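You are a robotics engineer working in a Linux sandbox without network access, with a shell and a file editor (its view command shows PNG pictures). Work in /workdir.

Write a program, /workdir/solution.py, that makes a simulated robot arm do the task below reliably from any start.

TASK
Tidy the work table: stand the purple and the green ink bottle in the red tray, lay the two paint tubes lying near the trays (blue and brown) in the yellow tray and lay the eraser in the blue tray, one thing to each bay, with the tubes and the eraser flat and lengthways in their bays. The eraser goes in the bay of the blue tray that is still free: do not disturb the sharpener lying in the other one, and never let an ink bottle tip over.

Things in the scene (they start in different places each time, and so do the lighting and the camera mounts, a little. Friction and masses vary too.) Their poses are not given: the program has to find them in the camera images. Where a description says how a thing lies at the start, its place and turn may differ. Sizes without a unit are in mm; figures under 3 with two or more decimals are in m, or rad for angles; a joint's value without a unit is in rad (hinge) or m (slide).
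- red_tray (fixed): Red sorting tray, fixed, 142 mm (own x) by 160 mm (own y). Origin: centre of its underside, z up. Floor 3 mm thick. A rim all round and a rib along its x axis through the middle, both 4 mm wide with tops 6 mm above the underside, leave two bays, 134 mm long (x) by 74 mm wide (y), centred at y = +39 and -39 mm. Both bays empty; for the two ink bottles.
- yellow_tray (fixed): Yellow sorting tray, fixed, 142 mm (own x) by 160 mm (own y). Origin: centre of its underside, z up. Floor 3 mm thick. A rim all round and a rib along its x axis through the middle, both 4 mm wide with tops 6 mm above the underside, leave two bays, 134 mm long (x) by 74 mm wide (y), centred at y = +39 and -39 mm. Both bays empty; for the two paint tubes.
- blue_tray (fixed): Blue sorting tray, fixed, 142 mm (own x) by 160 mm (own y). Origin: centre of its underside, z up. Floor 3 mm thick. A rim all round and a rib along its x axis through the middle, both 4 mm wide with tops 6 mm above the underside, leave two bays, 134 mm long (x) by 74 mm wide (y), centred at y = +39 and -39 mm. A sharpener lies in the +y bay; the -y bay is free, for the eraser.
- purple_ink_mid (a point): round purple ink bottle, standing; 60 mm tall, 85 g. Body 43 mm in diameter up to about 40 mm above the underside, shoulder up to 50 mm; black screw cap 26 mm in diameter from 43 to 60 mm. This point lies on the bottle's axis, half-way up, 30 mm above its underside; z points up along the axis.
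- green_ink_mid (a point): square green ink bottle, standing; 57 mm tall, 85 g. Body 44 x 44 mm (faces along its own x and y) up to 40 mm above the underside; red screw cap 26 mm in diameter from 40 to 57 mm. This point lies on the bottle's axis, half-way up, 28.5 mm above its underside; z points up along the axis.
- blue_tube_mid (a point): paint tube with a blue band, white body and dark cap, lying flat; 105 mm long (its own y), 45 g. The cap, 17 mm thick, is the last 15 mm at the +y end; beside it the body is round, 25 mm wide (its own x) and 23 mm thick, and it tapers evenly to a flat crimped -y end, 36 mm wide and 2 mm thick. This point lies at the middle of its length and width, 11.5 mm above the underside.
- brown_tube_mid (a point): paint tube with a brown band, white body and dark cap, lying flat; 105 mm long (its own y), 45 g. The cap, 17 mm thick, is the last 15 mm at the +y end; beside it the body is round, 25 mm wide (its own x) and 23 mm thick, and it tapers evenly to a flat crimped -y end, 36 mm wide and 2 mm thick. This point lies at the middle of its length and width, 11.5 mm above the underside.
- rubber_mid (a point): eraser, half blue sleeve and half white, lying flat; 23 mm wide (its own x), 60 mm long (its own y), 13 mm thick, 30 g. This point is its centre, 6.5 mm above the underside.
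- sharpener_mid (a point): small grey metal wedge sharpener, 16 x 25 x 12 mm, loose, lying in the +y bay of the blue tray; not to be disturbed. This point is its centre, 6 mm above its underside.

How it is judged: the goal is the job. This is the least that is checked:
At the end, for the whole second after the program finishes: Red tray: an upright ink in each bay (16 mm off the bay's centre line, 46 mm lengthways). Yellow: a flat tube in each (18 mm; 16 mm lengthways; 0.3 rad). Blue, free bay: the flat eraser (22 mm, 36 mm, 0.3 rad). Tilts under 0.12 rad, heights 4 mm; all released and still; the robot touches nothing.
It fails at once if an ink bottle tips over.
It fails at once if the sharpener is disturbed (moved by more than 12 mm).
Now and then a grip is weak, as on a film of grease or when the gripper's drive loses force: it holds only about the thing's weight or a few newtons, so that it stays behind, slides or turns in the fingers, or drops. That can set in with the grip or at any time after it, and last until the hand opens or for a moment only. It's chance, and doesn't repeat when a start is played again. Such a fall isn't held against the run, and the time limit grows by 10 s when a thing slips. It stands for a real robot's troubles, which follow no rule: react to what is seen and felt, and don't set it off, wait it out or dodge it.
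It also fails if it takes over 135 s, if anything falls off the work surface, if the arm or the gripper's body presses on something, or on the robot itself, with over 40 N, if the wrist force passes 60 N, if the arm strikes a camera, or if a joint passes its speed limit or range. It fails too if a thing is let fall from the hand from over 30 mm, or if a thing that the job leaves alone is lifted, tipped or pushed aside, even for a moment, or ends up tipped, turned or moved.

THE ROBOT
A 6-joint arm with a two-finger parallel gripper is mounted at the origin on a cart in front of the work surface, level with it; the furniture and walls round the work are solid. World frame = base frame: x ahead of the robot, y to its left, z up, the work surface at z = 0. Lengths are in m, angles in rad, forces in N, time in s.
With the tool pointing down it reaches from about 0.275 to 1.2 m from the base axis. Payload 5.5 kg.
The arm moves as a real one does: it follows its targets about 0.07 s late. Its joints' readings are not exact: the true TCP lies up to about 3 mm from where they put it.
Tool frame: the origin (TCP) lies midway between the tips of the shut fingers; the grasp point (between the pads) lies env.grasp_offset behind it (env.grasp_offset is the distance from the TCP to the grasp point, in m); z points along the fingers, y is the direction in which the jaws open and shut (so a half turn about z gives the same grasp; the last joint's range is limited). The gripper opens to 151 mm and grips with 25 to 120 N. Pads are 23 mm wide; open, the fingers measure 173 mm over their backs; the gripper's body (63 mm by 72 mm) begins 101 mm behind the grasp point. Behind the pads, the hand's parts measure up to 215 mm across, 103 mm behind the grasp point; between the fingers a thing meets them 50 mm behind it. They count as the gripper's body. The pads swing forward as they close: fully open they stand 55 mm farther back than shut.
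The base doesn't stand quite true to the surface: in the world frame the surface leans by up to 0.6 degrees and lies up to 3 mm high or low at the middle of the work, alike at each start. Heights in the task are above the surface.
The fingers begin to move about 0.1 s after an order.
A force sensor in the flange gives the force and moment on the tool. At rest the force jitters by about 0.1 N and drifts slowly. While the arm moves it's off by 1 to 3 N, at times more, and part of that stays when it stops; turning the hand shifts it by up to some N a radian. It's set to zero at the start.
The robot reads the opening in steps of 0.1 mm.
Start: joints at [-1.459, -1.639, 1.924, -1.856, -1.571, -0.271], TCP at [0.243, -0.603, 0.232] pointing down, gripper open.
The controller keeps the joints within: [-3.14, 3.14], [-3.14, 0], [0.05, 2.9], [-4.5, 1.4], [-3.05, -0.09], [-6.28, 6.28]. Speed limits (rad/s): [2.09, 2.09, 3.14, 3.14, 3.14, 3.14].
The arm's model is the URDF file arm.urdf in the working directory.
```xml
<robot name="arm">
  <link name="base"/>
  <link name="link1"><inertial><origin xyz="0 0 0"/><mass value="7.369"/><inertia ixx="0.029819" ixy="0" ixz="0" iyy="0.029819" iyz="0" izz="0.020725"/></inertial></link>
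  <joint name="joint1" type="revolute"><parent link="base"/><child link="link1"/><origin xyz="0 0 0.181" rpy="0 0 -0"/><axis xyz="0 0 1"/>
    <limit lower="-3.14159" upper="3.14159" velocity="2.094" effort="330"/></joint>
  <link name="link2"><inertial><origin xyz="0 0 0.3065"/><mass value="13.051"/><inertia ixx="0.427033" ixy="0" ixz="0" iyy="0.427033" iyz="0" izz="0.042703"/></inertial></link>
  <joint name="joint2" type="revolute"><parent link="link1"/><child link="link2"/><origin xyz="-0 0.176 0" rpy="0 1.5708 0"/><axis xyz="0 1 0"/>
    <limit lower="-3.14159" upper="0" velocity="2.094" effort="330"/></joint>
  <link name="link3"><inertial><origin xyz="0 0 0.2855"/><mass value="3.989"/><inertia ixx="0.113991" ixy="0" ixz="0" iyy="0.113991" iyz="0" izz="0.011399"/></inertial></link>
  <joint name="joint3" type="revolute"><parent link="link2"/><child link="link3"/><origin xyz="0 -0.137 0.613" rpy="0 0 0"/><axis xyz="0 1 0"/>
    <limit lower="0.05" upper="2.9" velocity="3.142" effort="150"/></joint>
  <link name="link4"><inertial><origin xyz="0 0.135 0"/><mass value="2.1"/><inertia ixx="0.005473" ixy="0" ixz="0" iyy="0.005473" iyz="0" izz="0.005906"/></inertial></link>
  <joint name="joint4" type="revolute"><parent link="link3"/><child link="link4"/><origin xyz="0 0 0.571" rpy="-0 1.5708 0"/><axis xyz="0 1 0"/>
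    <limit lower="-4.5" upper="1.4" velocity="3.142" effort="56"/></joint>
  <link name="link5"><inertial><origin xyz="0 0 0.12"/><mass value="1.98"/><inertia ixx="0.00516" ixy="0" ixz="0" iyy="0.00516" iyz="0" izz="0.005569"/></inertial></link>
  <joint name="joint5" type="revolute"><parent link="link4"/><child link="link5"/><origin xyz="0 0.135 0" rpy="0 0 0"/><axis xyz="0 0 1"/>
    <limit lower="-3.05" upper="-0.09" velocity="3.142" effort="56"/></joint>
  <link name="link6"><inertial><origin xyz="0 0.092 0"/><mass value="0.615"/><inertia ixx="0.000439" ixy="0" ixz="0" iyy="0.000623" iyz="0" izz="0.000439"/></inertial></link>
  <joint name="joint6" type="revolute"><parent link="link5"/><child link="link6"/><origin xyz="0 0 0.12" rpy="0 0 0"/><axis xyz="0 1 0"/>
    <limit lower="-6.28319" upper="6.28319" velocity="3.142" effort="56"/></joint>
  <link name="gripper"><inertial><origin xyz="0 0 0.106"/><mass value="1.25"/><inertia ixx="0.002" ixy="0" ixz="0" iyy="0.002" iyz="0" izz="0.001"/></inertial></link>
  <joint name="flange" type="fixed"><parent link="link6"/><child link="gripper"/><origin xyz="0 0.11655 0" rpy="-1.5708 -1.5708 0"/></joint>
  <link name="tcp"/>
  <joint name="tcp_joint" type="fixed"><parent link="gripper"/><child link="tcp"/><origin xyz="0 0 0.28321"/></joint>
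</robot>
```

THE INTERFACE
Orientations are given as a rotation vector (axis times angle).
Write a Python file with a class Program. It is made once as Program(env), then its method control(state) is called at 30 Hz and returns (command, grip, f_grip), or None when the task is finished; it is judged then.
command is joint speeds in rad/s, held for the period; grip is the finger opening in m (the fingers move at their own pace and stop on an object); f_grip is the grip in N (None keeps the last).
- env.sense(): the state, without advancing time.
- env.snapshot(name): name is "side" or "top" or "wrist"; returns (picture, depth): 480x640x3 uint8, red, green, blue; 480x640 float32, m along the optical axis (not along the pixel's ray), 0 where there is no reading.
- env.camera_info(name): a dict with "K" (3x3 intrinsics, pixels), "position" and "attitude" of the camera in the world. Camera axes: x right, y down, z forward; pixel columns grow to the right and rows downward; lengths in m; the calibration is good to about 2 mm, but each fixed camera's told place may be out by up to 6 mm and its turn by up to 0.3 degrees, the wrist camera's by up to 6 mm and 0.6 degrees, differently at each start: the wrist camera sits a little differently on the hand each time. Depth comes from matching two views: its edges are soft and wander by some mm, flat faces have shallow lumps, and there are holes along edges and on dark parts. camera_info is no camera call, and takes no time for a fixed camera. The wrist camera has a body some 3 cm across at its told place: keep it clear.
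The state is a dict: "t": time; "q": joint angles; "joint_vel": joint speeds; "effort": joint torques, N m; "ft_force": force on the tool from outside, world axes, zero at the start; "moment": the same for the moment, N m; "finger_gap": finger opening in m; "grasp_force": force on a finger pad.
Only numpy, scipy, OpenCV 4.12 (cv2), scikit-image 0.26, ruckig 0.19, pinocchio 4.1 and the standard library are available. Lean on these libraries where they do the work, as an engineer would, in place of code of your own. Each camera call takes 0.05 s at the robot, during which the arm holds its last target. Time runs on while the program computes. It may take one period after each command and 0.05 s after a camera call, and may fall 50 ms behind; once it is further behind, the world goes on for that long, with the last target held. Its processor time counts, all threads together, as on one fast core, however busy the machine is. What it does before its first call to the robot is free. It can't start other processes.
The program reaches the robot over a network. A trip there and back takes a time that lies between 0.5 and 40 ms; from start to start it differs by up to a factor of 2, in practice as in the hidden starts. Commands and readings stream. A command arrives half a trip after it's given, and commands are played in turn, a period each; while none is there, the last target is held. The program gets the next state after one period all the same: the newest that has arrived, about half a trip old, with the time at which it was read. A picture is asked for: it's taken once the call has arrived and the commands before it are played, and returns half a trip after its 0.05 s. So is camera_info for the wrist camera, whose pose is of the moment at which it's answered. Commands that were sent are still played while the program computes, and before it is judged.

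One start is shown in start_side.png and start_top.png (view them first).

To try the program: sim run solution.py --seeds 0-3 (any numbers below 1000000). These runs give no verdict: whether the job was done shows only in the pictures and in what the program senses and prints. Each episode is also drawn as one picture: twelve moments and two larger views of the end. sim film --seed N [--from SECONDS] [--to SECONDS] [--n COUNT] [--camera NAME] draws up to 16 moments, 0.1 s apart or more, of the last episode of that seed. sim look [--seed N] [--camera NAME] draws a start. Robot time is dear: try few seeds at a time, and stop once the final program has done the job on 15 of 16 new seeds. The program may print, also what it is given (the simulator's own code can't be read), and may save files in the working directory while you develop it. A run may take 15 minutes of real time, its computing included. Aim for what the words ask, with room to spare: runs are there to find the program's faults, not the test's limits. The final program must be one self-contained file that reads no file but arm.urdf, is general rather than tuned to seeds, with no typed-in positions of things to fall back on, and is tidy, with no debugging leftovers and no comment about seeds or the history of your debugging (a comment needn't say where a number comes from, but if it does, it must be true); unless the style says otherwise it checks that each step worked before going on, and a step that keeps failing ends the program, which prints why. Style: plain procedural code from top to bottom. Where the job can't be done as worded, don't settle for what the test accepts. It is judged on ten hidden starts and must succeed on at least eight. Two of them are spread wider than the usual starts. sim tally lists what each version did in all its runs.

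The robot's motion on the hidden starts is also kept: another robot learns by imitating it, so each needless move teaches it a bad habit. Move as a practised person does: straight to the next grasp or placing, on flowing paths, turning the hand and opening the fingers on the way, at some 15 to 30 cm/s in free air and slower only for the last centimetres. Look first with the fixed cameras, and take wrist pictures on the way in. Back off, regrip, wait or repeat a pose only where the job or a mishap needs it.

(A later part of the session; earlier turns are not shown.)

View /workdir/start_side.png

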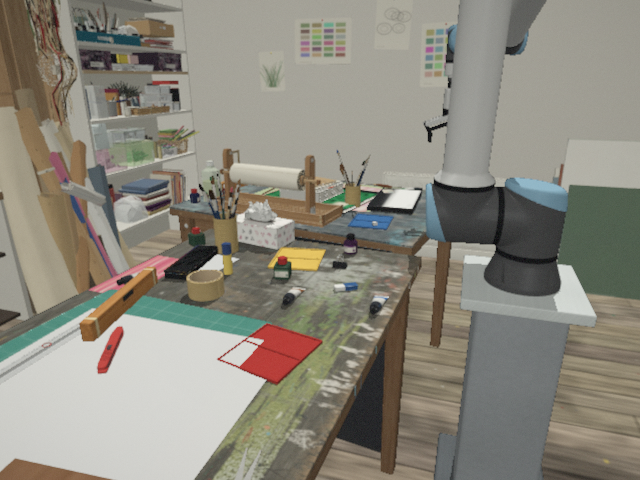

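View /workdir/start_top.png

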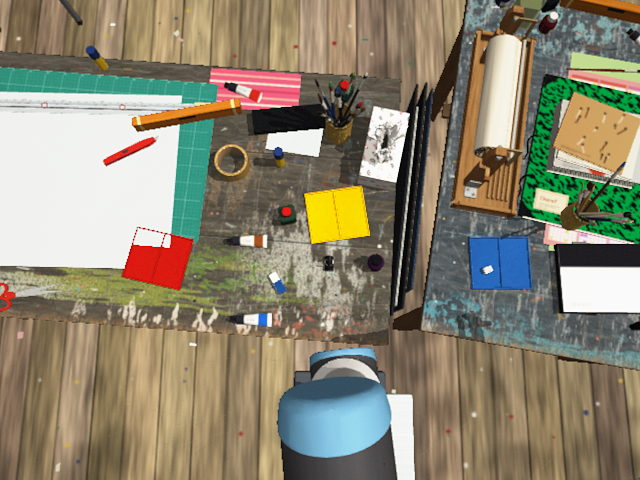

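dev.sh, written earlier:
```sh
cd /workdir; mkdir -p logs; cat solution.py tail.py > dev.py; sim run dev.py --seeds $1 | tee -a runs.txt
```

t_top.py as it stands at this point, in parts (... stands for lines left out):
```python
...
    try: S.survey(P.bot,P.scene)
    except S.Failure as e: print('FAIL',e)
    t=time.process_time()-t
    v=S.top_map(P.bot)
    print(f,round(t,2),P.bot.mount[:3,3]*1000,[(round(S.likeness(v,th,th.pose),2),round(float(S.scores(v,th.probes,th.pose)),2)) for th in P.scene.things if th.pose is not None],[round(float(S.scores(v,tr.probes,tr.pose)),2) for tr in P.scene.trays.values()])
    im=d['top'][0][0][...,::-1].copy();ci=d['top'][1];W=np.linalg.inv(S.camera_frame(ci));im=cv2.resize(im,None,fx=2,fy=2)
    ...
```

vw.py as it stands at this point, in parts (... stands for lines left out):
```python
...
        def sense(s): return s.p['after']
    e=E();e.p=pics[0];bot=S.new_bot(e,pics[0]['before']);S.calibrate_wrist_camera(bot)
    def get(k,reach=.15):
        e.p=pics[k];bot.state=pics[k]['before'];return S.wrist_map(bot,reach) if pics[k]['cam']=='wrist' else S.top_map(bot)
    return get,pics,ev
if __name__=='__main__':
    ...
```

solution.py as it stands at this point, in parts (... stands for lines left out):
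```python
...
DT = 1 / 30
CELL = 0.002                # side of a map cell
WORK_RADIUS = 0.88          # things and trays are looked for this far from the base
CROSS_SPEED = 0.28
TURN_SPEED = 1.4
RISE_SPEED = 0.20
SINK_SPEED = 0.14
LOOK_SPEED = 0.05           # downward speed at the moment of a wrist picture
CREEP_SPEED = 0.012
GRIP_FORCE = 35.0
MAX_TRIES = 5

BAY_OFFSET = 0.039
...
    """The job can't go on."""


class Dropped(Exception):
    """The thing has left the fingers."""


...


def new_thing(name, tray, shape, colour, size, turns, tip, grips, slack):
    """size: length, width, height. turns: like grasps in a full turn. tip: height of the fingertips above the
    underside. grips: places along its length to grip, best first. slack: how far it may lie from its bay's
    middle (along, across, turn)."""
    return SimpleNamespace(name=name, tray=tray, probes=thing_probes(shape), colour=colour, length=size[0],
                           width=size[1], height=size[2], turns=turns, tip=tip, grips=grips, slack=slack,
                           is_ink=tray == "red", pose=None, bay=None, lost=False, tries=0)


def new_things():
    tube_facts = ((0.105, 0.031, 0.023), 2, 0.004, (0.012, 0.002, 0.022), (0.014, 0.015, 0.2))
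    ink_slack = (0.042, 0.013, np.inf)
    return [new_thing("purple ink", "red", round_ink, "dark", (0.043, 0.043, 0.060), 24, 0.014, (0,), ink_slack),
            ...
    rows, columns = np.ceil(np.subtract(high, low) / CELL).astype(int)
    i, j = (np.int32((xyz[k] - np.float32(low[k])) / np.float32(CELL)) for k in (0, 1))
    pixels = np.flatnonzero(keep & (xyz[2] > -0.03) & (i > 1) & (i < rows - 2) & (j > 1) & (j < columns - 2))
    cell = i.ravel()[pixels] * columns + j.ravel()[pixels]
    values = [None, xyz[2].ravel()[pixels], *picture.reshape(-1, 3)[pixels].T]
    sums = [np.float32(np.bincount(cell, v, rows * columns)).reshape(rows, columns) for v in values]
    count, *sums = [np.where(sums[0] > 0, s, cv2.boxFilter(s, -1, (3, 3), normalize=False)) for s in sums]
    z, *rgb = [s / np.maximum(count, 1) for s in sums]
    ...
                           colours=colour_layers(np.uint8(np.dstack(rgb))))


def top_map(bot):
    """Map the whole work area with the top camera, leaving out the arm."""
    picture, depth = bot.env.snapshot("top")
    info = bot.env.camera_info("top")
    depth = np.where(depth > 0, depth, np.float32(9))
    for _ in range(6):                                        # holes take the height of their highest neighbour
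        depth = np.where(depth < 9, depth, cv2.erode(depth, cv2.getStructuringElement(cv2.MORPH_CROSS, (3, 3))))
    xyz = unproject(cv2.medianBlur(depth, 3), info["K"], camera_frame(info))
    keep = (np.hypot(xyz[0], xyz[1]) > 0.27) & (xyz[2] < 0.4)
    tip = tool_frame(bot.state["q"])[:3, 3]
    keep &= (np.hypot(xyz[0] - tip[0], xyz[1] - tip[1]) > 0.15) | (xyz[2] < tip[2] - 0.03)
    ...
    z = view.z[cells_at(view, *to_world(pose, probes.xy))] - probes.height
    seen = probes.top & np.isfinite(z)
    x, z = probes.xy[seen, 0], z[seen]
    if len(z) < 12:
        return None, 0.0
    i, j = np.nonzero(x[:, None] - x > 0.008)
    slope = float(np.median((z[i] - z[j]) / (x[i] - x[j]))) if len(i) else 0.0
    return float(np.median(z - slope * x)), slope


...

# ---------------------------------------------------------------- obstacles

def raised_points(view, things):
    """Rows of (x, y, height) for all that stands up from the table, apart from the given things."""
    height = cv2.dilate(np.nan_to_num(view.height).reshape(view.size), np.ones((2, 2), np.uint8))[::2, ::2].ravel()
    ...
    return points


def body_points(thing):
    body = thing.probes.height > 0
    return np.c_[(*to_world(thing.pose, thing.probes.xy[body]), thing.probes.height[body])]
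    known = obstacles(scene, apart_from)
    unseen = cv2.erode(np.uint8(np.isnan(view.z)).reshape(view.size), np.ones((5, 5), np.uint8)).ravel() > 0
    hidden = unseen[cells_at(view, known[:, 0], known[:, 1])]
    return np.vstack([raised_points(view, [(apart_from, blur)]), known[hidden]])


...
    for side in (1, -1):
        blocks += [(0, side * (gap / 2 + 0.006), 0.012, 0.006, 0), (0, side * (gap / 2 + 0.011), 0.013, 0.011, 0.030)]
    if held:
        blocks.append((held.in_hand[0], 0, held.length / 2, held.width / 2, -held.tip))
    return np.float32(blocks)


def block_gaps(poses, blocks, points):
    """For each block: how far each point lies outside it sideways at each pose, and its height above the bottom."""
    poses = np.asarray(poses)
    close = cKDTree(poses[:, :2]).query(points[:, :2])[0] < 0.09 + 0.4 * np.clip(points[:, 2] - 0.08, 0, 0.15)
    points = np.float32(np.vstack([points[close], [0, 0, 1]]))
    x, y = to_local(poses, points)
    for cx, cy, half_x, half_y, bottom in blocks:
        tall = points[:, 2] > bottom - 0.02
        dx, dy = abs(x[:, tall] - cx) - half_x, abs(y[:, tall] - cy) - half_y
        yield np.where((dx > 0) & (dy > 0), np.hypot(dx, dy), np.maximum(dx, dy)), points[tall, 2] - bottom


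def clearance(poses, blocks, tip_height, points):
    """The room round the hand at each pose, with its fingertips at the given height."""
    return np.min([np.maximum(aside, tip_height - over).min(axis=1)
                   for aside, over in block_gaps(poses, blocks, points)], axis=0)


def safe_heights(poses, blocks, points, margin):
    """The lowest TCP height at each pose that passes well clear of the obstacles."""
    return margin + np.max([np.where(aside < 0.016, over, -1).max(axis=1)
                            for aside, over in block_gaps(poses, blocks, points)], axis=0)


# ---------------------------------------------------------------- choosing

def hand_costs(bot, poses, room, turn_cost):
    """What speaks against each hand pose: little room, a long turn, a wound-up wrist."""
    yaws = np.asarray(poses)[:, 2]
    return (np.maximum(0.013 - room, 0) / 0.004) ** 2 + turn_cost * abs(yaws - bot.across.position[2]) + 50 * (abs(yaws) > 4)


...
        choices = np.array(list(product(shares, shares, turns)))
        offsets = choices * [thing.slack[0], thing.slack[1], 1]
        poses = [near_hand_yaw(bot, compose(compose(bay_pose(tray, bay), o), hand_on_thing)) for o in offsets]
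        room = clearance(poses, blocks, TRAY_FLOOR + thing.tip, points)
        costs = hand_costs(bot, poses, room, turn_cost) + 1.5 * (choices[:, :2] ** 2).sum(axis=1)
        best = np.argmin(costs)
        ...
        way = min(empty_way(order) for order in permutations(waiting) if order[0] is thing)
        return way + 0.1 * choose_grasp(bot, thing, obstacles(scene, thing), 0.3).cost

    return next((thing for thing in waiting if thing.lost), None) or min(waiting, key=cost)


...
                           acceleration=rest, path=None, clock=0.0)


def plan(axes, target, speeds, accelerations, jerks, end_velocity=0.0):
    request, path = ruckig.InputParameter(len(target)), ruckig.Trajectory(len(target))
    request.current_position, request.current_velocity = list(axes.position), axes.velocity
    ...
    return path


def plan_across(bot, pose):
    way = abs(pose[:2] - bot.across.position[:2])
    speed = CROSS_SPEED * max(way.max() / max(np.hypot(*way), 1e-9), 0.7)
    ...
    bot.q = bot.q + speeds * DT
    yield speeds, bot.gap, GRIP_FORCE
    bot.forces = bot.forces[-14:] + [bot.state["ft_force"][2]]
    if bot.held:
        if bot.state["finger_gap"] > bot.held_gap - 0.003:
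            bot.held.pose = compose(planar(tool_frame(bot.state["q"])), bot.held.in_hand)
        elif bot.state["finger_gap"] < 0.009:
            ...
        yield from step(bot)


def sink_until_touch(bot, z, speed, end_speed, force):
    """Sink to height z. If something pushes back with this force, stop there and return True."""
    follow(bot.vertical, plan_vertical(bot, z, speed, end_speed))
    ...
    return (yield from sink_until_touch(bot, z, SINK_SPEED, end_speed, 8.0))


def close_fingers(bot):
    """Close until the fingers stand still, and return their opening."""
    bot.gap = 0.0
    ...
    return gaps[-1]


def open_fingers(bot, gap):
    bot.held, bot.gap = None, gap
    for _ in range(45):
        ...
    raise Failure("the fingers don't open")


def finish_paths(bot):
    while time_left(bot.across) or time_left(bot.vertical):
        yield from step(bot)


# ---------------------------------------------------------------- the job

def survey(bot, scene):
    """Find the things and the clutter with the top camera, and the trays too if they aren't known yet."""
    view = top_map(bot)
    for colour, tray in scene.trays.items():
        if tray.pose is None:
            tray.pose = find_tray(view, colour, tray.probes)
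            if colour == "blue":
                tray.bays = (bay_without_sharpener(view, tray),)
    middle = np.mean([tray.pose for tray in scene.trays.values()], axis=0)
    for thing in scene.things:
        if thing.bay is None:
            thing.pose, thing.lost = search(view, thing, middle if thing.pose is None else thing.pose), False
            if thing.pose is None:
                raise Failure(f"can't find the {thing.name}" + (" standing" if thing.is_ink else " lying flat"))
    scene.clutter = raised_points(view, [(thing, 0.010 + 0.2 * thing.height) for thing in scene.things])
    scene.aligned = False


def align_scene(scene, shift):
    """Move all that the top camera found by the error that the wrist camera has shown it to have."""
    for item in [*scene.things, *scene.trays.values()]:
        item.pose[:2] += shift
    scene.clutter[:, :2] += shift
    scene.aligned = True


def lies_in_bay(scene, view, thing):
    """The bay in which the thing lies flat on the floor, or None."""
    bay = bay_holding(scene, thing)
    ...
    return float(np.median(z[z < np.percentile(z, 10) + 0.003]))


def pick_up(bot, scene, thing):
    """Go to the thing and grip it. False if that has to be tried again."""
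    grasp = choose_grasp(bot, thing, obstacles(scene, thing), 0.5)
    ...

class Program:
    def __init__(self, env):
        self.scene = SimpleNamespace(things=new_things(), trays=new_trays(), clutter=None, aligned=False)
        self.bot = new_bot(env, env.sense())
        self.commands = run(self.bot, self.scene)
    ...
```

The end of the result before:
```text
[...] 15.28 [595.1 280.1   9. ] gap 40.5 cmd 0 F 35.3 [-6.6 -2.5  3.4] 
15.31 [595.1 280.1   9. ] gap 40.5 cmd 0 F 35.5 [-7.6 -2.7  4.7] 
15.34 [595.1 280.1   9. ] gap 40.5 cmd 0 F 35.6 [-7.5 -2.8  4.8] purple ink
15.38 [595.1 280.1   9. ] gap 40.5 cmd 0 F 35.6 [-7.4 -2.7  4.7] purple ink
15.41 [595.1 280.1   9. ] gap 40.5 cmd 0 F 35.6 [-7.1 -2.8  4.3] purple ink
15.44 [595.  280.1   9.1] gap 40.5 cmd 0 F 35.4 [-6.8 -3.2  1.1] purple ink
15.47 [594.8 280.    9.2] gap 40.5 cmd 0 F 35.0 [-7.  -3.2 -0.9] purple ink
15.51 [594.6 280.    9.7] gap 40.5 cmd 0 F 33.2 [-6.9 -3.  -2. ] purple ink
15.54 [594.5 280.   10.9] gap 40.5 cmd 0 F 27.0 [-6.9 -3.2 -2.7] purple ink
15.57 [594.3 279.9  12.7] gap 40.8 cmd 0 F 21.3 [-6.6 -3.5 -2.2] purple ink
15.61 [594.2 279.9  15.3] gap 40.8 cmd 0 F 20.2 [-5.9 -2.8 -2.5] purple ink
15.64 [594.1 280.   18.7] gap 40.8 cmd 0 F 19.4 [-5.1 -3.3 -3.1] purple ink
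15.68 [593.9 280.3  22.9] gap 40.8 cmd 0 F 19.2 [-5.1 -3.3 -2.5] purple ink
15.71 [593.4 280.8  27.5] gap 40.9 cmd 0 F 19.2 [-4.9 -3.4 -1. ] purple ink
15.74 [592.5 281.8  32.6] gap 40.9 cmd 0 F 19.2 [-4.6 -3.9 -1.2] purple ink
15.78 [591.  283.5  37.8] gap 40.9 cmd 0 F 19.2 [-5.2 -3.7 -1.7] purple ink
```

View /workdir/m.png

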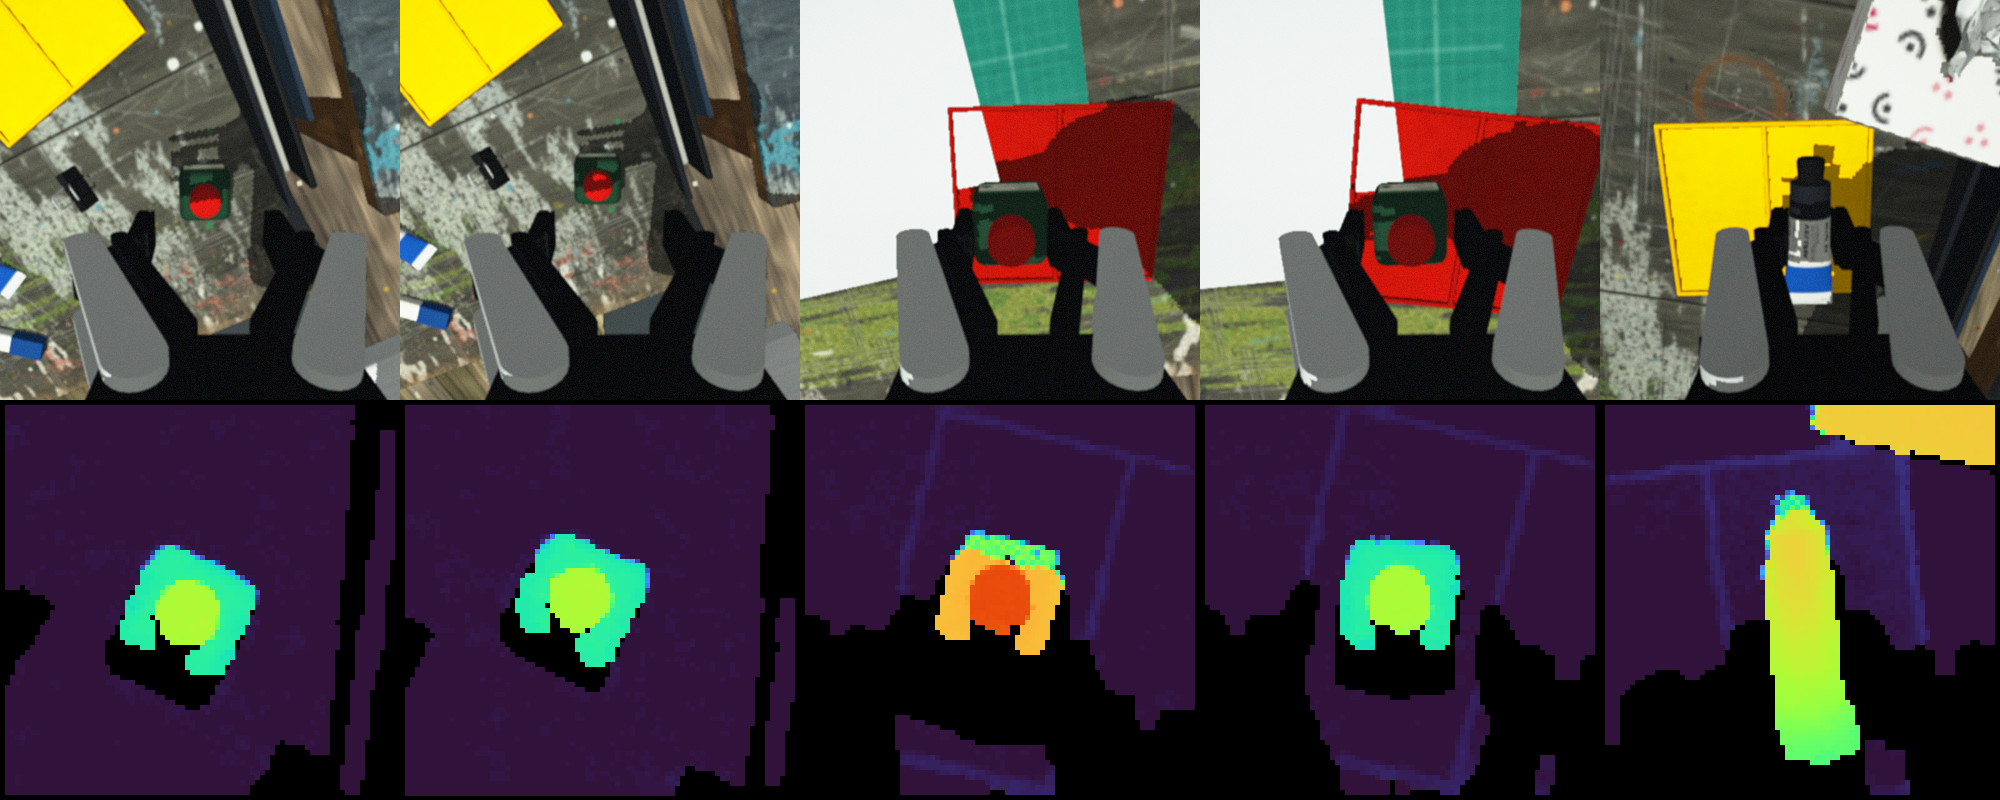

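```bash
cd /workdir; python - <<'E'
s=open('solution.py').read()
def rep(a,b):
    global s
    assert s.count(a)==1,a
    s=s.replace(a,b)
def between(a,b,new):
    global s
    i=s.index(a);j=s.index(b,i);s=s[:i]+new+s[j:]
rep('SINK_SPEED = 0.14','SINK_SPEED = 0.17')
rep('RISE_SPEED = 0.20','RISE_SPEED = 0.22')
rep('CROSS_SPEED = 0.28','CROSS_SPEED = 0.27')
rep('LOOK_SPEED = 0.05 ','LOOK_SPEED = 0.07 ')
rep('GRIP_FORCE = 35.0','GRIP_FORCE = 27.0\nEMPTY_GAP = 0.009           # fingers closer than this hold nothing')
rep('''class Dropped(Exception):
    """The thing has left the fingers."""''','''class Slipped(Exception):
    """The grip on the thing in the hand is giving way."""''')
rep('(0.105, 0.031, 0.023)','(0.105, 0.028, 0.023)')
rep('''size: length, width, height.''','''size: length, width where gripped, height.''')
rep('lost=False, tries=0)','lost=False, tries=0)')
rep('''    cell = i.ravel()[pixels] * columns + j.ravel()[pixels]
    values = [None, xyz[2].ravel()[pixels], *picture.reshape(-1, 3)[pixels].T]
''','''    cell, z = i.ravel()[pixels] * columns + j.ravel()[pixels], xyz[2].ravel()[pixels]
    highest = np.full(rows * columns, -1, np.float32)
    np.maximum.at(highest, cell, z)
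    upper = z > highest[cell] - 0.008
    cell, values = cell[upper], [None, z[upper], *picture.reshape(-1, 3)[pixels[upper]].T]
''')
rep('def top_map(bot):\n    """Map the whole work area with the top camera, leaving out the arm."""','def top_map(bot, shift):\n    """Map the whole work area with the top camera, its place corrected by shift, leaving out the arm."""')
rep('''    xyz = unproject(cv2.medianBlur(depth, 3), info["K"], camera_frame(info))
''','''    frame = camera_frame(info)
    frame[:2, 3] += shift
    xyz = unproject(cv2.medianBlur(depth, 3), info["K"], frame)
''')
rep('''    slope = float(np.median((z[i] - z[j]) / (x[i] - x[j]))) if len(i) else 0.0
    return float(np.median(z - slope * x)), slope''','''    slope = np.median((z[i] - z[j]) / (x[i] - x[j])) if len(i) else 0.0
    slope = np.sign(slope) * max(abs(slope) - 0.0015 / max(np.ptp(x), CELL), 0)    # less what lumps could cause
    return float(np.median(z - slope * x)), float(slope)''')
rep('''    if len(z) < 12:
        return None, 0.0''','''    if len(z) < 6:
        return None, 0.0''')
between('def raised_points','def body_points','''def raised_points(view):
    """Rows of (x, y, height) for all that stands up from the table."""
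    height = cv2.dilate(np.nan_to_num(view.height).reshape(view.size), np.ones((2, 2), np.uint8))[::2, ::2].ravel()
    xy = view.xy.reshape(*view.size, 2)[::2, ::2].reshape(-1, 2) - np.float32(CELL / 2)
    return np.c_[xy, height][height > 0.009]


def without(points, thing, blur):
    """The points that are farther than blur from the thing."""
    return points[cKDTree(body_points(thing)[:, :2]).query(points[:, :2], distance_upper_bound=blur)[0] > blur]


''')
rep('raised_points(view, [(apart_from, blur)])','without(raised_points(view), apart_from, blur)')
rep('''        blocks.append((held.in_hand[0], 0, held.length / 2, held.width / 2, -held.tip))''','''        blocks.append((held.in_hand[0], 0, held.length / 2, held.width / 2 + 0.002, -held.below_tcp))''')
between('def block_gaps','# ---------------------------------------------------------------- choosing','''def block_gaps(poses, blocks, points):
    """For each block: how far each point lies outside it sideways at each pose, and its height above the bottom."""
    poses = np.asarray(poses)
    within = np.where(points[:, 2] > 0.15, 0.13, 0.09)
    points = np.float32(points[cKDTree(poses[:, :2]).query(points[:, :2], distance_upper_bound=0.13)[0] < within])
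    x, y = to_local(poses, points)
    for cx, cy, half_x, half_y, bottom in blocks:
        tall = points[:, 2] > bottom - 0.02
        dx, dy = abs(x[:, tall] - cx) - half_x, abs(y[:, tall] - cy) - half_y
        yield np.where((dx > 0) & (dy > 0), np.hypot(dx, dy), np.maximum(dx, dy)), points[tall, 2] - bottom


def clearance(poses, blocks, tip_height, points):
    """The room round the hand at each pose, with its fingertips at the given height."""
    return np.min([np.maximum(aside, tip_height - over).min(axis=1, initial=0.05)
                   for aside, over in block_gaps(poses, blocks, points)], axis=0)


def safe_heights(poses, blocks, points, margin):
    """The lowest TCP height at each pose that passes well clear of the obstacles."""
    return margin + np.max([np.where(aside < 0.018, over, -1).max(axis=1, initial=-1)
                            for aside, over in block_gaps(poses, blocks, points)], axis=0)


''')
rep('''    return (np.maximum(0.013 - room, 0) / 0.004) ** 2 + turn_cost * abs(yaws - bot.across.position[2]) + 50 * (abs(yaws) > 4)''','''    cramp = (np.maximum(0.013 - room, 0) / 0.004) ** 2
    return cramp + turn_cost * abs(yaws - bot.across.position[2]) + 50 * (abs(yaws) > 4)''')
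rep('TRAY_FLOOR + thing.tip, points)','TRAY_FLOOR + thing.below_tcp, points)')
between('    if bot.held:\n        if bot.state["finger_gap"] >','def sink_until_touch','''    if bot.held and bot.watching:
        lifting = distance(bot.across.position, bot.gripped_at) < 0.02 and bot.vertical.velocity[0] > 0
        if bot.state["finger_gap"] < bot.held_gap - 0.003 or (lifting and bot.state["grasp_force"] < 0.35 * GRIP_FORCE):
            raise Slipped


def finish_paths(bot):
    while time_left(bot.across) or time_left(bot.vertical):
        yield from step(bot)


def stop(bot, z=None):
    """Come to rest as soon as is smooth, at height z if one is given."""
    follow(bot.across, plan_stop(bot.across, [0.9, 0.9, 4.0], [7.0, 7.0, 25.0]))
    follow(bot.vertical, plan_stop(bot.vertical, [1.2], [12.0]) if z is None else plan_vertical(bot, z, RISE_SPEED))
    yield from finish_paths(bot)


def travel(bot, pose, z, gap, points, margin, lowest):
    """Rise, cross and sink in one arch over the obstacles, to arrive at the pose at height z or more, still
    sinking. The fingers go to the gap on the way. The hand doesn't go sideways below the height lowest."""
    across = plan_across(bot, pose)
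    times = np.linspace(0, across.duration, int(across.duration / 0.06) + 2)
    blocks = hand_blocks(max(gap, min(bot.state["finger_gap"], 0.07)), bot.held)
    floor = np.maximum(safe_heights(positions(across, times), blocks, points, margin), lowest)
    z = max(z, floor[-1])
    crest = max(floor.max() + 0.005, z + min(0.025, 0.008 + 0.02 * across.duration))
    excess = bot.vertical.position[0] - crest
    speed = np.clip(excess / max(across.duration - 0.5, DT), 0.03, SINK_SPEED) if excess > 0 else RISE_SPEED
    follow(bot.vertical, plan_vertical(bot, crest, speed))
    under_way = np.maximum(times, 0.15)                       # it has barely moved sideways before then
    while np.any(positions(bot.vertical.path, bot.vertical.clock + under_way)[:, 0] < floor):
        yield from step(bot)

    follow(bot.across, across)
    while True:
        if bot.across.clock > 0.15:
            bot.gap = gap
        sink = plan_vertical(bot, z, SINK_SPEED, LOOK_SPEED)
        to_come = np.maximum(times - bot.across.clock, 0)
        clear = np.all((positions(sink, to_come)[:, 0] > floor - 0.002) | (to_come == 0))
        if clear and sink.duration >= time_left(bot.across) - 0.1 and bot.vertical.velocity[0] < 0.03:
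            break
        yield from step(bot)
    bot.gap = gap
    follow(bot.vertical, sink)
    while time_left(bot.vertical) > DT / 2:
        yield from step(bot)


''')
between('def plan(axes','def plan_across','''def new_request(axes, accelerations, jerks):
    request = ruckig.InputParameter(len(axes.position))
    request.current_position, request.current_velocity = list(axes.position), axes.velocity
    request.current_acceleration = axes.acceleration
    request.max_acceleration, request.max_jerk = accelerations, jerks
    request.synchronization = ruckig.Synchronization.Phase
    return request


def solve(axes, request):
    path = ruckig.Trajectory(len(axes.position))
    axes.planner.calculate(request, path)
    return path


def plan(axes, target, speeds, accelerations, jerks, end_velocity=0.0):
    request = new_request(axes, accelerations, jerks)
    request.target_position, request.target_velocity = [float(t) for t in target], [end_velocity] * len(target)
    request.max_velocity = speeds
    return solve(axes, request)


def plan_stop(axes, accelerations, jerks):
    request = new_request(axes, accelerations, jerks)
    request.control_interface = ruckig.ControlInterface.Velocity
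    return solve(axes, request)


''')
between('def close_fingers','def open_fingers','''def close_fingers(bot, width):
    """Close on a thing of this width, slowly for the last millimetres, until the fingers stand still."""
    bot.gap = width + 0.005
    gaps = [bot.state["finger_gap"]]
    for count in range(60):
        yield from step(bot)
        gaps.append(bot.state["finger_gap"])
        if bot.state["grasp_force"] > 3 or bot.gap < width - 0.008:
            bot.gap = 0.0
        elif count * DT * FINGER_SPEED > gaps[0] - width - 0.010:
            bot.gap -= 0.06 * DT
        if bot.gap == 0 and len(gaps) > 3 and gaps[-3] - gaps[-1] < 0.0006:
            break
    return gaps[-1]


''')
rep('CREEP_SPEED = 0.012\n','CREEP_SPEED = 0.012\nFINGER_SPEED = 0.16\n')
between('''def finish_paths(bot):
    while time_left(bot.across) or time_left(bot.vertical):
        yield from step(bot)


# ----''','def lies_in_bay','''# ---------------------------------------------------------------- the job

def survey(bot, scene):
    """Find the things and the clutter with the top camera, and the trays too if they aren't known yet."""
    view = top_map(bot, 0 if scene.top_error is None else scene.top_error)
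    for colour, tray in scene.trays.items():
        if tray.pose is None:
            tray.pose = find_tray(view, colour, tray.probes)
            if colour == "blue":
                tray.bays = (bay_without_sharpener(view, tray),)
    middle = np.mean([tray.pose for tray in scene.trays.values()], axis=0)
    scene.clutter = raised_points(view)
    for thing in scene.things:
        if thing.bay is None:
            thing.pose, thing.lost = search(view, thing, middle if thing.pose is None else thing.pose), False
            if thing.pose is None:
                raise Failure(f"can't find the {thing.name}" + (" standing" if thing.is_ink else " lying flat"))
        scene.clutter = without(scene.clutter, thing, 0.010 + 0.2 * thing.height)


def align_scene(scene, error):
    """Move all that the top camera found by the error that the wrist camera has shown it to have."""
    for item in [*scene.things, *scene.trays.values()]:
        item.pose[:2] += error
    scene.clutter[:, :2] += error
    scene.top_error = error


''')
between('def pick_up','class Program','''def hand_is_near(bot, pose, way, turn):
    return distance(pose, bot.across.position) < way and abs(pose[2] - bot.across.position[2]) < turn


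def hand_is_round(bot, thing, pose):
    """Whether the fingers stand open beside the thing, ready for this grasp."""
    return bot.vertical.position[0] < thing.height + 0.01 and bot.gap > thing.width and hand_is_near(bot, pose, 0.006, 0.15)


def go_and_find(bot, scene, thing):
    """Go over the thing and find it with the wrist camera. Returns the map, or None if it isn't there."""
    grasp = choose_grasp(bot, thing, obstacles(scene, thing), 0.5)
    if thing.lost:
        over = np.r_[thing.pose[:2], bot.across.position[2]]
        yield from travel(bot, over, thing.height + 0.07, grasp.gap, obstacles(scene), 0.02, 0.04)
    elif not hand_is_round(bot, thing, grasp.pose):
        yield from travel(bot, grasp.pose, thing.height + 0.045, grasp.gap, obstacles(scene), 0.018, 0.03)

    view = wrist_map(bot, 0.2 if thing.lost else 0.12)
    pose = None if thing.lost else fit_near(view, thing, thing.pose)
    if pose is None:
        pose = search(view, thing, thing.pose)
    elif scene.top_error is None:
        align_scene(scene, pose[:2] - thing.pose[:2])
    if pose is None:
        return None
    if thing.lost:
        check_neighbours(scene, view, thing)
    thing.pose, thing.lost = pose, False
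    return view


def check_neighbours(scene, view, fallen):
    """Look again at the things that a fallen one may have pushed."""
    for thing in scene.things:
        if thing is not fallen and distance(thing.pose, fallen.pose) < 0.12:
            pose = fit_near(view, thing, thing.pose)
            if pose is not None:
                thing.pose = pose
                thing.bay = thing.bay and bay_holding(scene, thing)


def survey_again(bot, scene):
    """Take the arm out of the top camera's view and find the things anew."""
    yield from travel(bot, near_hand_yaw(bot, bot.home), bot.home_z, 0.07, obstacles(scene), 0.03, 0.1)
    yield from stop(bot)
    survey(bot, scene)


def grip(bot, scene, view, thing):
    """Go down to the thing and close the fingers on it. bot.held tells whether that worked."""
    grasp = choose_grasp(bot, thing, obstacles_seen(scene, view, thing, 0.008), 3.0)
    base, _ = underside(view, thing, thing.pose)
    if grasp.room < 0.001 or base is None:
        print(f"no clear way to the {thing.name}")
        return
    ground = np.concatenate([heights_in(view, compose(grasp.pose, [0, side * (grasp.gap / 2 + 0.003), 0]), 0.012, 0.009)
                             for side in (1, -1)] + [[base]])
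    tips = max(base + thing.tip, np.percentile(ground[ground < base + 0.009], 90) + 0.0025)
    clear_z = base + thing.height + 0.008
    if hand_is_round(bot, thing, grasp.pose):
        clear_z = tips - 0.02
    elif bot.vertical.position[0] < clear_z + 0.01 or not hand_is_near(bot, grasp.pose, 0.03, 0.5):
        yield from travel(bot, grasp.pose, thing.height + 0.03, grasp.gap, obstacles(scene), 0.018, 0.03)
    bot.gap = grasp.gap
    if (yield from descend(bot, grasp.pose, tips - tip_setback(thing.width), clear_z)):
        print(f"the fingers met something on the way down to the {thing.name}")
        thing.lost = True
        return

    gap = yield from close_fingers(bot, thing.width)
    if abs(gap - thing.width) > 0.007:
        print(f"the fingers closed to {1000 * gap:.0f} mm, which isn't the {thing.name}")
        yield from open_fingers(bot, grasp.gap)
        thing.lost = True
        return
    thing.in_hand = compose(invert(grasp.pose), thing.pose)
    thing.below_tcp = bot.vertical.position[0] - base
    bot.held, bot.held_gap, bot.gripped_at, bot.ground_z = thing, gap, grasp.pose, base


def gauge_held(view, thing, floor):
    """See how the thing sits in the fingers. Returns two TCP heights between which it will touch the floor."""
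    thing.pose = compose(view.hand, thing.in_hand)
    as_gripped = floor + thing.below_tcp
    base, _ = underside(view, thing, thing.pose)
    if base is None:
        return as_gripped + 0.02, as_gripped
    pose = fit_near(view, thing, thing.pose, 0.008, base - floor + TRAY_FLOOR)
    if pose is not None:
        thing.in_hand[0] = compose(invert(view.hand), pose)[0]
        thing.pose = compose(view.hand, thing.in_hand)
    base, slope = underside(view, thing, thing.pose)
    level = as_gripped if base is None else view.hand_z - base + floor
    first = level + abs(slope) * thing.length / 2
    if pose is None:
        return np.clip(first + 0.008, as_gripped + 0.012, view.hand_z), as_gripped
    return first + 0.002, level + 0.0002


def set_down(bot, thing, spot, touch_range):
    """Lower the thing at the spot, feeling for the floor over the last millimetres, and let go."""
    high, low = touch_range
    touched = False
    if bot.vertical.position[0] > high + 0.001 or not hand_is_near(bot, spot, 0.001, 0.02):
        touched = yield from descend(bot, spot, high, high + 0.008, CREEP_SPEED)
    if not touched and bot.vertical.position[0] > low:
        yield from sink_until_touch(bot, low, CREEP_SPEED, 0, 3.0)
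    thing.pose = compose(bot.across.position, thing.in_hand)
    yield from open_fingers(bot, release_gap(thing))


def put_in_bay(bot, scene, thing):
    """Carry the thing to its bay, set it down and check how it lies."""
    tray = scene.trays[thing.tray]
    bay = max(free_bays(scene, thing), key=lambda bay: distance(bay_pose(tray, bay), bot.gripped_at))
    points = obstacles(scene, thing)
    spot = choose_spot(bot, tray, bay, thing, points, 0.5)
    look_height, margin = (0.033, 0.025) if thing.is_ink else (0.045, 0.035)
    yield from travel(bot, spot, thing.below_tcp + look_height, 0.0, points, margin,
                      bot.ground_z + thing.below_tcp + 0.02)

    view = wrist_map(bot)
    tray.pose = refine(view, tray.probes, tray.pose, 0.009, 0.03)
    touch_range = gauge_held(view, thing, bay_floor(view, bay_pose(tray, bay)))
    spot = choose_spot(bot, tray, bay, thing, obstacles_seen(scene, view, thing, 0.012), 3.0)
    yield from set_down(bot, thing, spot, touch_range)

    view = wrist_map(bot, 0.11)
    pose = fit_near(view, thing, thing.pose, 0.008)
    if pose is None:
        thing.lost = True
    else:
        thing.pose = pose
        thing.bay = lies_in_bay(scene, view, thing)
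    if thing.bay is None:
        print(f"the {thing.name} doesn't lie as it should")


def handle_slip(bot, thing):
    """Stop. Then set the thing back if it's barely lifted, go on if it's caught again, or give it up as lost."""
    thing.pose = compose(planar(tool_frame(bot.state["q"])), thing.in_hand)
    barely_lifted = distance(bot.across.position, bot.gripped_at) < 0.02
    bot.watching = False
    yield from stop(bot, None if barely_lifted else bot.vertical.position[0] + 0.03)
    for _ in range(12):
        gap = bot.state["finger_gap"]
        yield from step(bot)
        if gap - bot.state["finger_gap"] < 0.0005:
            break
    if bot.state["finger_gap"] < EMPTY_GAP:
        print(f"the {thing.name} slipped out of the fingers")
        bot.held, thing.lost = None, True
    elif barely_lifted:
        print(f"weak grip on the {thing.name}; setting it back")
        touch_range = gauge_held(wrist_map(bot, 0.11), thing, bot.ground_z)
        yield from set_down(bot, thing, bot.across.position, touch_range)
    else:
        print(f"the {thing.name} slid in the fingers")
        bot.held_gap = bot.state["finger_gap"]
        thing.below_tcp = thing.height - 0.005 if thing.is_ink else thing.below_tcp + 0.005
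    bot.watching = True


def tidy_table(bot, scene):
    calibrate_wrist_camera(bot)
    survey(bot, scene)
    thing = None
    while waiting := [other for other in scene.things if other.bay is None]:
        if thing not in waiting or thing.blocked:
            thing = choose_next(bot, scene, waiting)
        thing.tries += 1
        if thing.tries > MAX_TRIES:
            raise Failure(f"{MAX_TRIES} tries at the {thing.name} have failed")
        view = yield from go_and_find(bot, scene, thing)
        if view is None:
            print(f"the {thing.name} isn't under the hand; looking for it from above")
            yield from survey_again(bot, scene)
            continue
        thing.bay = lies_in_bay(scene, view, thing)
        if thing.bay is None:
            yield from grip(bot, scene, view, thing)
        while bot.held:
            try:
                yield from put_in_bay(bot, scene, thing)
            except Slipped:
                yield from handle_slip(bot, thing)
    print("all five things are in their bays")


def run(bot, scene):
    try:
        yield from tidy_table(bot, scene)
    except Failure as reason:
        print("giving up:", reason)
    bot.watching = False
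    yield from stop(bot, max(bot.vertical.position[0], 0.09))


def new_bot(env, state):
    tool = tool_frame(state["q"])
    return SimpleNamespace(env=env, state=state, q=np.array(state["q"]), home=planar(tool), home_z=tool[2, 3],
                           across=new_axes(planar(tool)), vertical=new_axes([tool[2, 3]]),
                           gap=state["finger_gap"], held=None, watching=True, forces=[0.0])


''')
rep('clutter=None, aligned=False','clutter=None, top_error=None')
rep('        if thing not in waiting or thing.blocked:','        if thing is None or thing.bay or thing.blocked:')
rep('''    if grasp.room < 0.001 or base is None:
''','''    thing.blocked = grasp.room < 0.001 or base is None
    if thing.blocked:
''')
rep('lost=False, tries=0)','lost=False, blocked=False, tries=0)')
rep('''    return next((thing for thing in waiting if thing.lost), None) or min(waiting, key=cost)''','''    return min(waiting, key=lambda thing: (thing.blocked, cost(thing)))''')
open('solution.py','w').write(s)
E
sed -i 's/S.top_map(P.bot)/S.top_map(P.bot,0)/' t_top.py; sed -i 's/S.top_map(bot)/S.top_map(bot,0)/' vw.py
python -m cProfile -s cumtime t_top.py 'data/p[0-3].pkl' | head -50 | cut -c1-150; bash dev.sh 1-4
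```

```text
data/p0.pkl 0.84 [  81.952   -7.71  -221.712] [(0.95, 0.84), (0.79, 0.79), (0.93, 0.92), (0.91, 0.9), (0.88, 0.88)] [0.91, 0.88, 0.94]
data/p1.pkl 0.74 [  83.066   -6.88  -223.753] [(0.93, 0.83), (0.76, 0.74), (0.86, 0.88), (0.84, 0.87), (0.87, 0.87)] [0.95, 0.92, 0.89]
data/p2.pkl 0.71 [  78.396   -6.029 -220.979] [(0.85, 0.79), (0.68, 0.75), (0.82, 0.89), (0.94, 0.92), (0.85, 0.9)] [0.92, 0.92, 0.93]
data/p3.pkl 0.86 [  80.895   -1.865 -222.256] [(0.78, 0.81), (0.78, 0.79), (0.87, 0.88), (0.86, 0.89), (0.86, 0.91)] [0.91, 0.87, 0.95]
         3129861 function calls (3115161 primitive calls) in 7.989 seconds

   Ordered by: cumulative time

   ncalls  tottime  percall  cumtime  percall filename:lineno(function)
    385/1    0.008    0.000    7.990    7.990 {built-in method builtins.exec}
        1    0.428    0.428    7.990    7.990 t_top.py:1(<module>)
       58    0.007    0.000    2.817    0.049 __init__.py:1(<module>)
        4    0.001    0.000    1.926    0.481 solution.py:782(survey)
   120671    0.164    0.000    1.469    0.000 fromnumeric.py:2241(clip)
   120895    0.084    0.000    1.317    0.000 fromnumeric.py:51(_wrapfunc)
    480/5    0.007    0.000    1.314    0.263 <frozen importlib._bootstrap>:1349(_find_and_load)
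    479/5    0.004    0.000    1.313    0.263 <frozen importlib._bootstrap>:1304(_find_and_load_unlocked)
    459/5    0.003    0.000    1.312    0.262 <frozen importlib._bootstrap>:911(_load_unlocked)
    371/5    0.002    0.000    1.312    0.262 <frozen importlib._bootstrap_external>:1017(exec_module)
  1129/11    0.004    0.000    1.306    0.119 <frozen importlib._bootstrap>:480(_call_with_frames_removed)
   119198    1.291    0.000    1.291    0.000 t_top.py:19(pr)
       20    0.089    0.004    1.266    0.063 solution.py:407(search)
      455    0.044    0.000    1.231    0.003 solution.py:373(scores)
        4    0.000    0.000    1.203    0.301 solution.py:1034(__init__)
        4    0.000    0.000    1.176    0.294 solution.py:173(new_things)
       20    0.001    0.000    1.176    0.059 solution.py:164(new_thing)
       20    0.317    0.016    1.175    0.059 solution.py:131(thing_probes)
   120671    0.773    0.000    1.052    0.000 _methods.py:98(_clip)
      555    0.357    0.001    1.030    0.002 solution.py:365(agreement)
   118958    0.140    0.000    1.014    0.000 {method 'clip' of 'numpy.generic' objects}
        1    0.001    0.001    0.921    0.921 solution.py:1(<module>)
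   454/45    0.001    0.000    0.720    0.016 {built-in method builtins.__import__}
        8    0.102    0.013    0.645    0.081 solution.py:311(top_map)
  806/553    0.003    0.000    0.576    0.001 <frozen importlib._bootstrap>:1398(_handle_fromlist)
  459/448    0.002    0.000    0.536    0.001 <frozen importlib._bootstrap>:806(module_from_spec)
    67/63    0.001    0.000    0.521    0.008 <frozen importlib._bootstrap_external>:1315(create_module)
    67/63    0.509    0.008    0.518    0.008 {built-in method _imp.create_dynamic}
        8    0.284    0.035    0.504    0.063 solution.py:281(make_map)
    67/29    0.000    0.000    0.499    0.017 <frozen importlib._bootstrap_external>:1323(exec_module)
    67/29    0.022    0.000    0.499    0.017 {built-in method _imp.exec_dynamic}
      104    0.021    0.000    0.488    0.005 solution.py:378(refine)
      555    0.235    0.000    0.392    0.001 solution.py:349(cells_at)
       80    0.001    0.000    0.360    0.005 solution.py:401(fit_near)
    42416    0.092    0.000    0.334    0.000 solution.py:110(tube)
    15139    0.025    0.000    0.325    0.000 {built-in method builtins.any}
        1    0.000    0.000    0.320    0.320 _kdtree.py:1(<module>)
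   121232    0.072    0.000    0.301    0.000 solution.py:142(<genexpr>)
        2    0.000    0.000    0.286    0.143 _base.py:1(<module>)
        1    0.000    0.000    0.277    0.277 _sputils.py:1(<module>)
        1    0.000    0.000    0.275    0.275 _util.py:1(<module>)
seed 1: ran (31.69 s, 0.41 s of it while the program computed)
  peaks (forces smoothed over 0.04 s; joint_speed as a share of its limit): {'wrist_N': 14.82, 'joint_speed': 0.4}
  printed:
    /workdir/logs/18414004_1544
    all five things are in their bays
seed 2: ran (35.68 s, 0.37 s of it while the program computed)
  peaks (forces smoothed over 0.04 s; joint_speed as a share of its limit): {'wrist_N': 13.78, 'joint_speed': 0.55}
  printed:
    /workdir/logs/18413972_1546
    all five things are in their bays
seed 3: ran (33.89 s, 0.32 s of it while the program computed)
  peaks (forces smoothed over 0.04 s; joint_speed as a share of its limit): {'wrist_N': 15.19, 'joint_speed': 0.54}
  printed:
    /workdir/logs/18413918_1543
    all five things are in their bays
seed 4: ran (35.78 s, 0.44 s of it while the program computed)
  peaks (forces smoothed over 0.04 s; joint_speed as a share of its limit): {'wrist_N': 11.75, 'joint_speed': 0.55}
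  printed:
    /workdir/logs/18413793_1547
    all five things are in their bays
seed 1 drawn, picture: /workdir/pics/film_18_1.png
seed 2 drawn, picture: /workdir/pics/film_18_2.png
seed 3 drawn, picture: /workdir/pics/film_18_3.png
seed 4 drawn, picture: /workdir/pics/film_18_4.png
4 run
```

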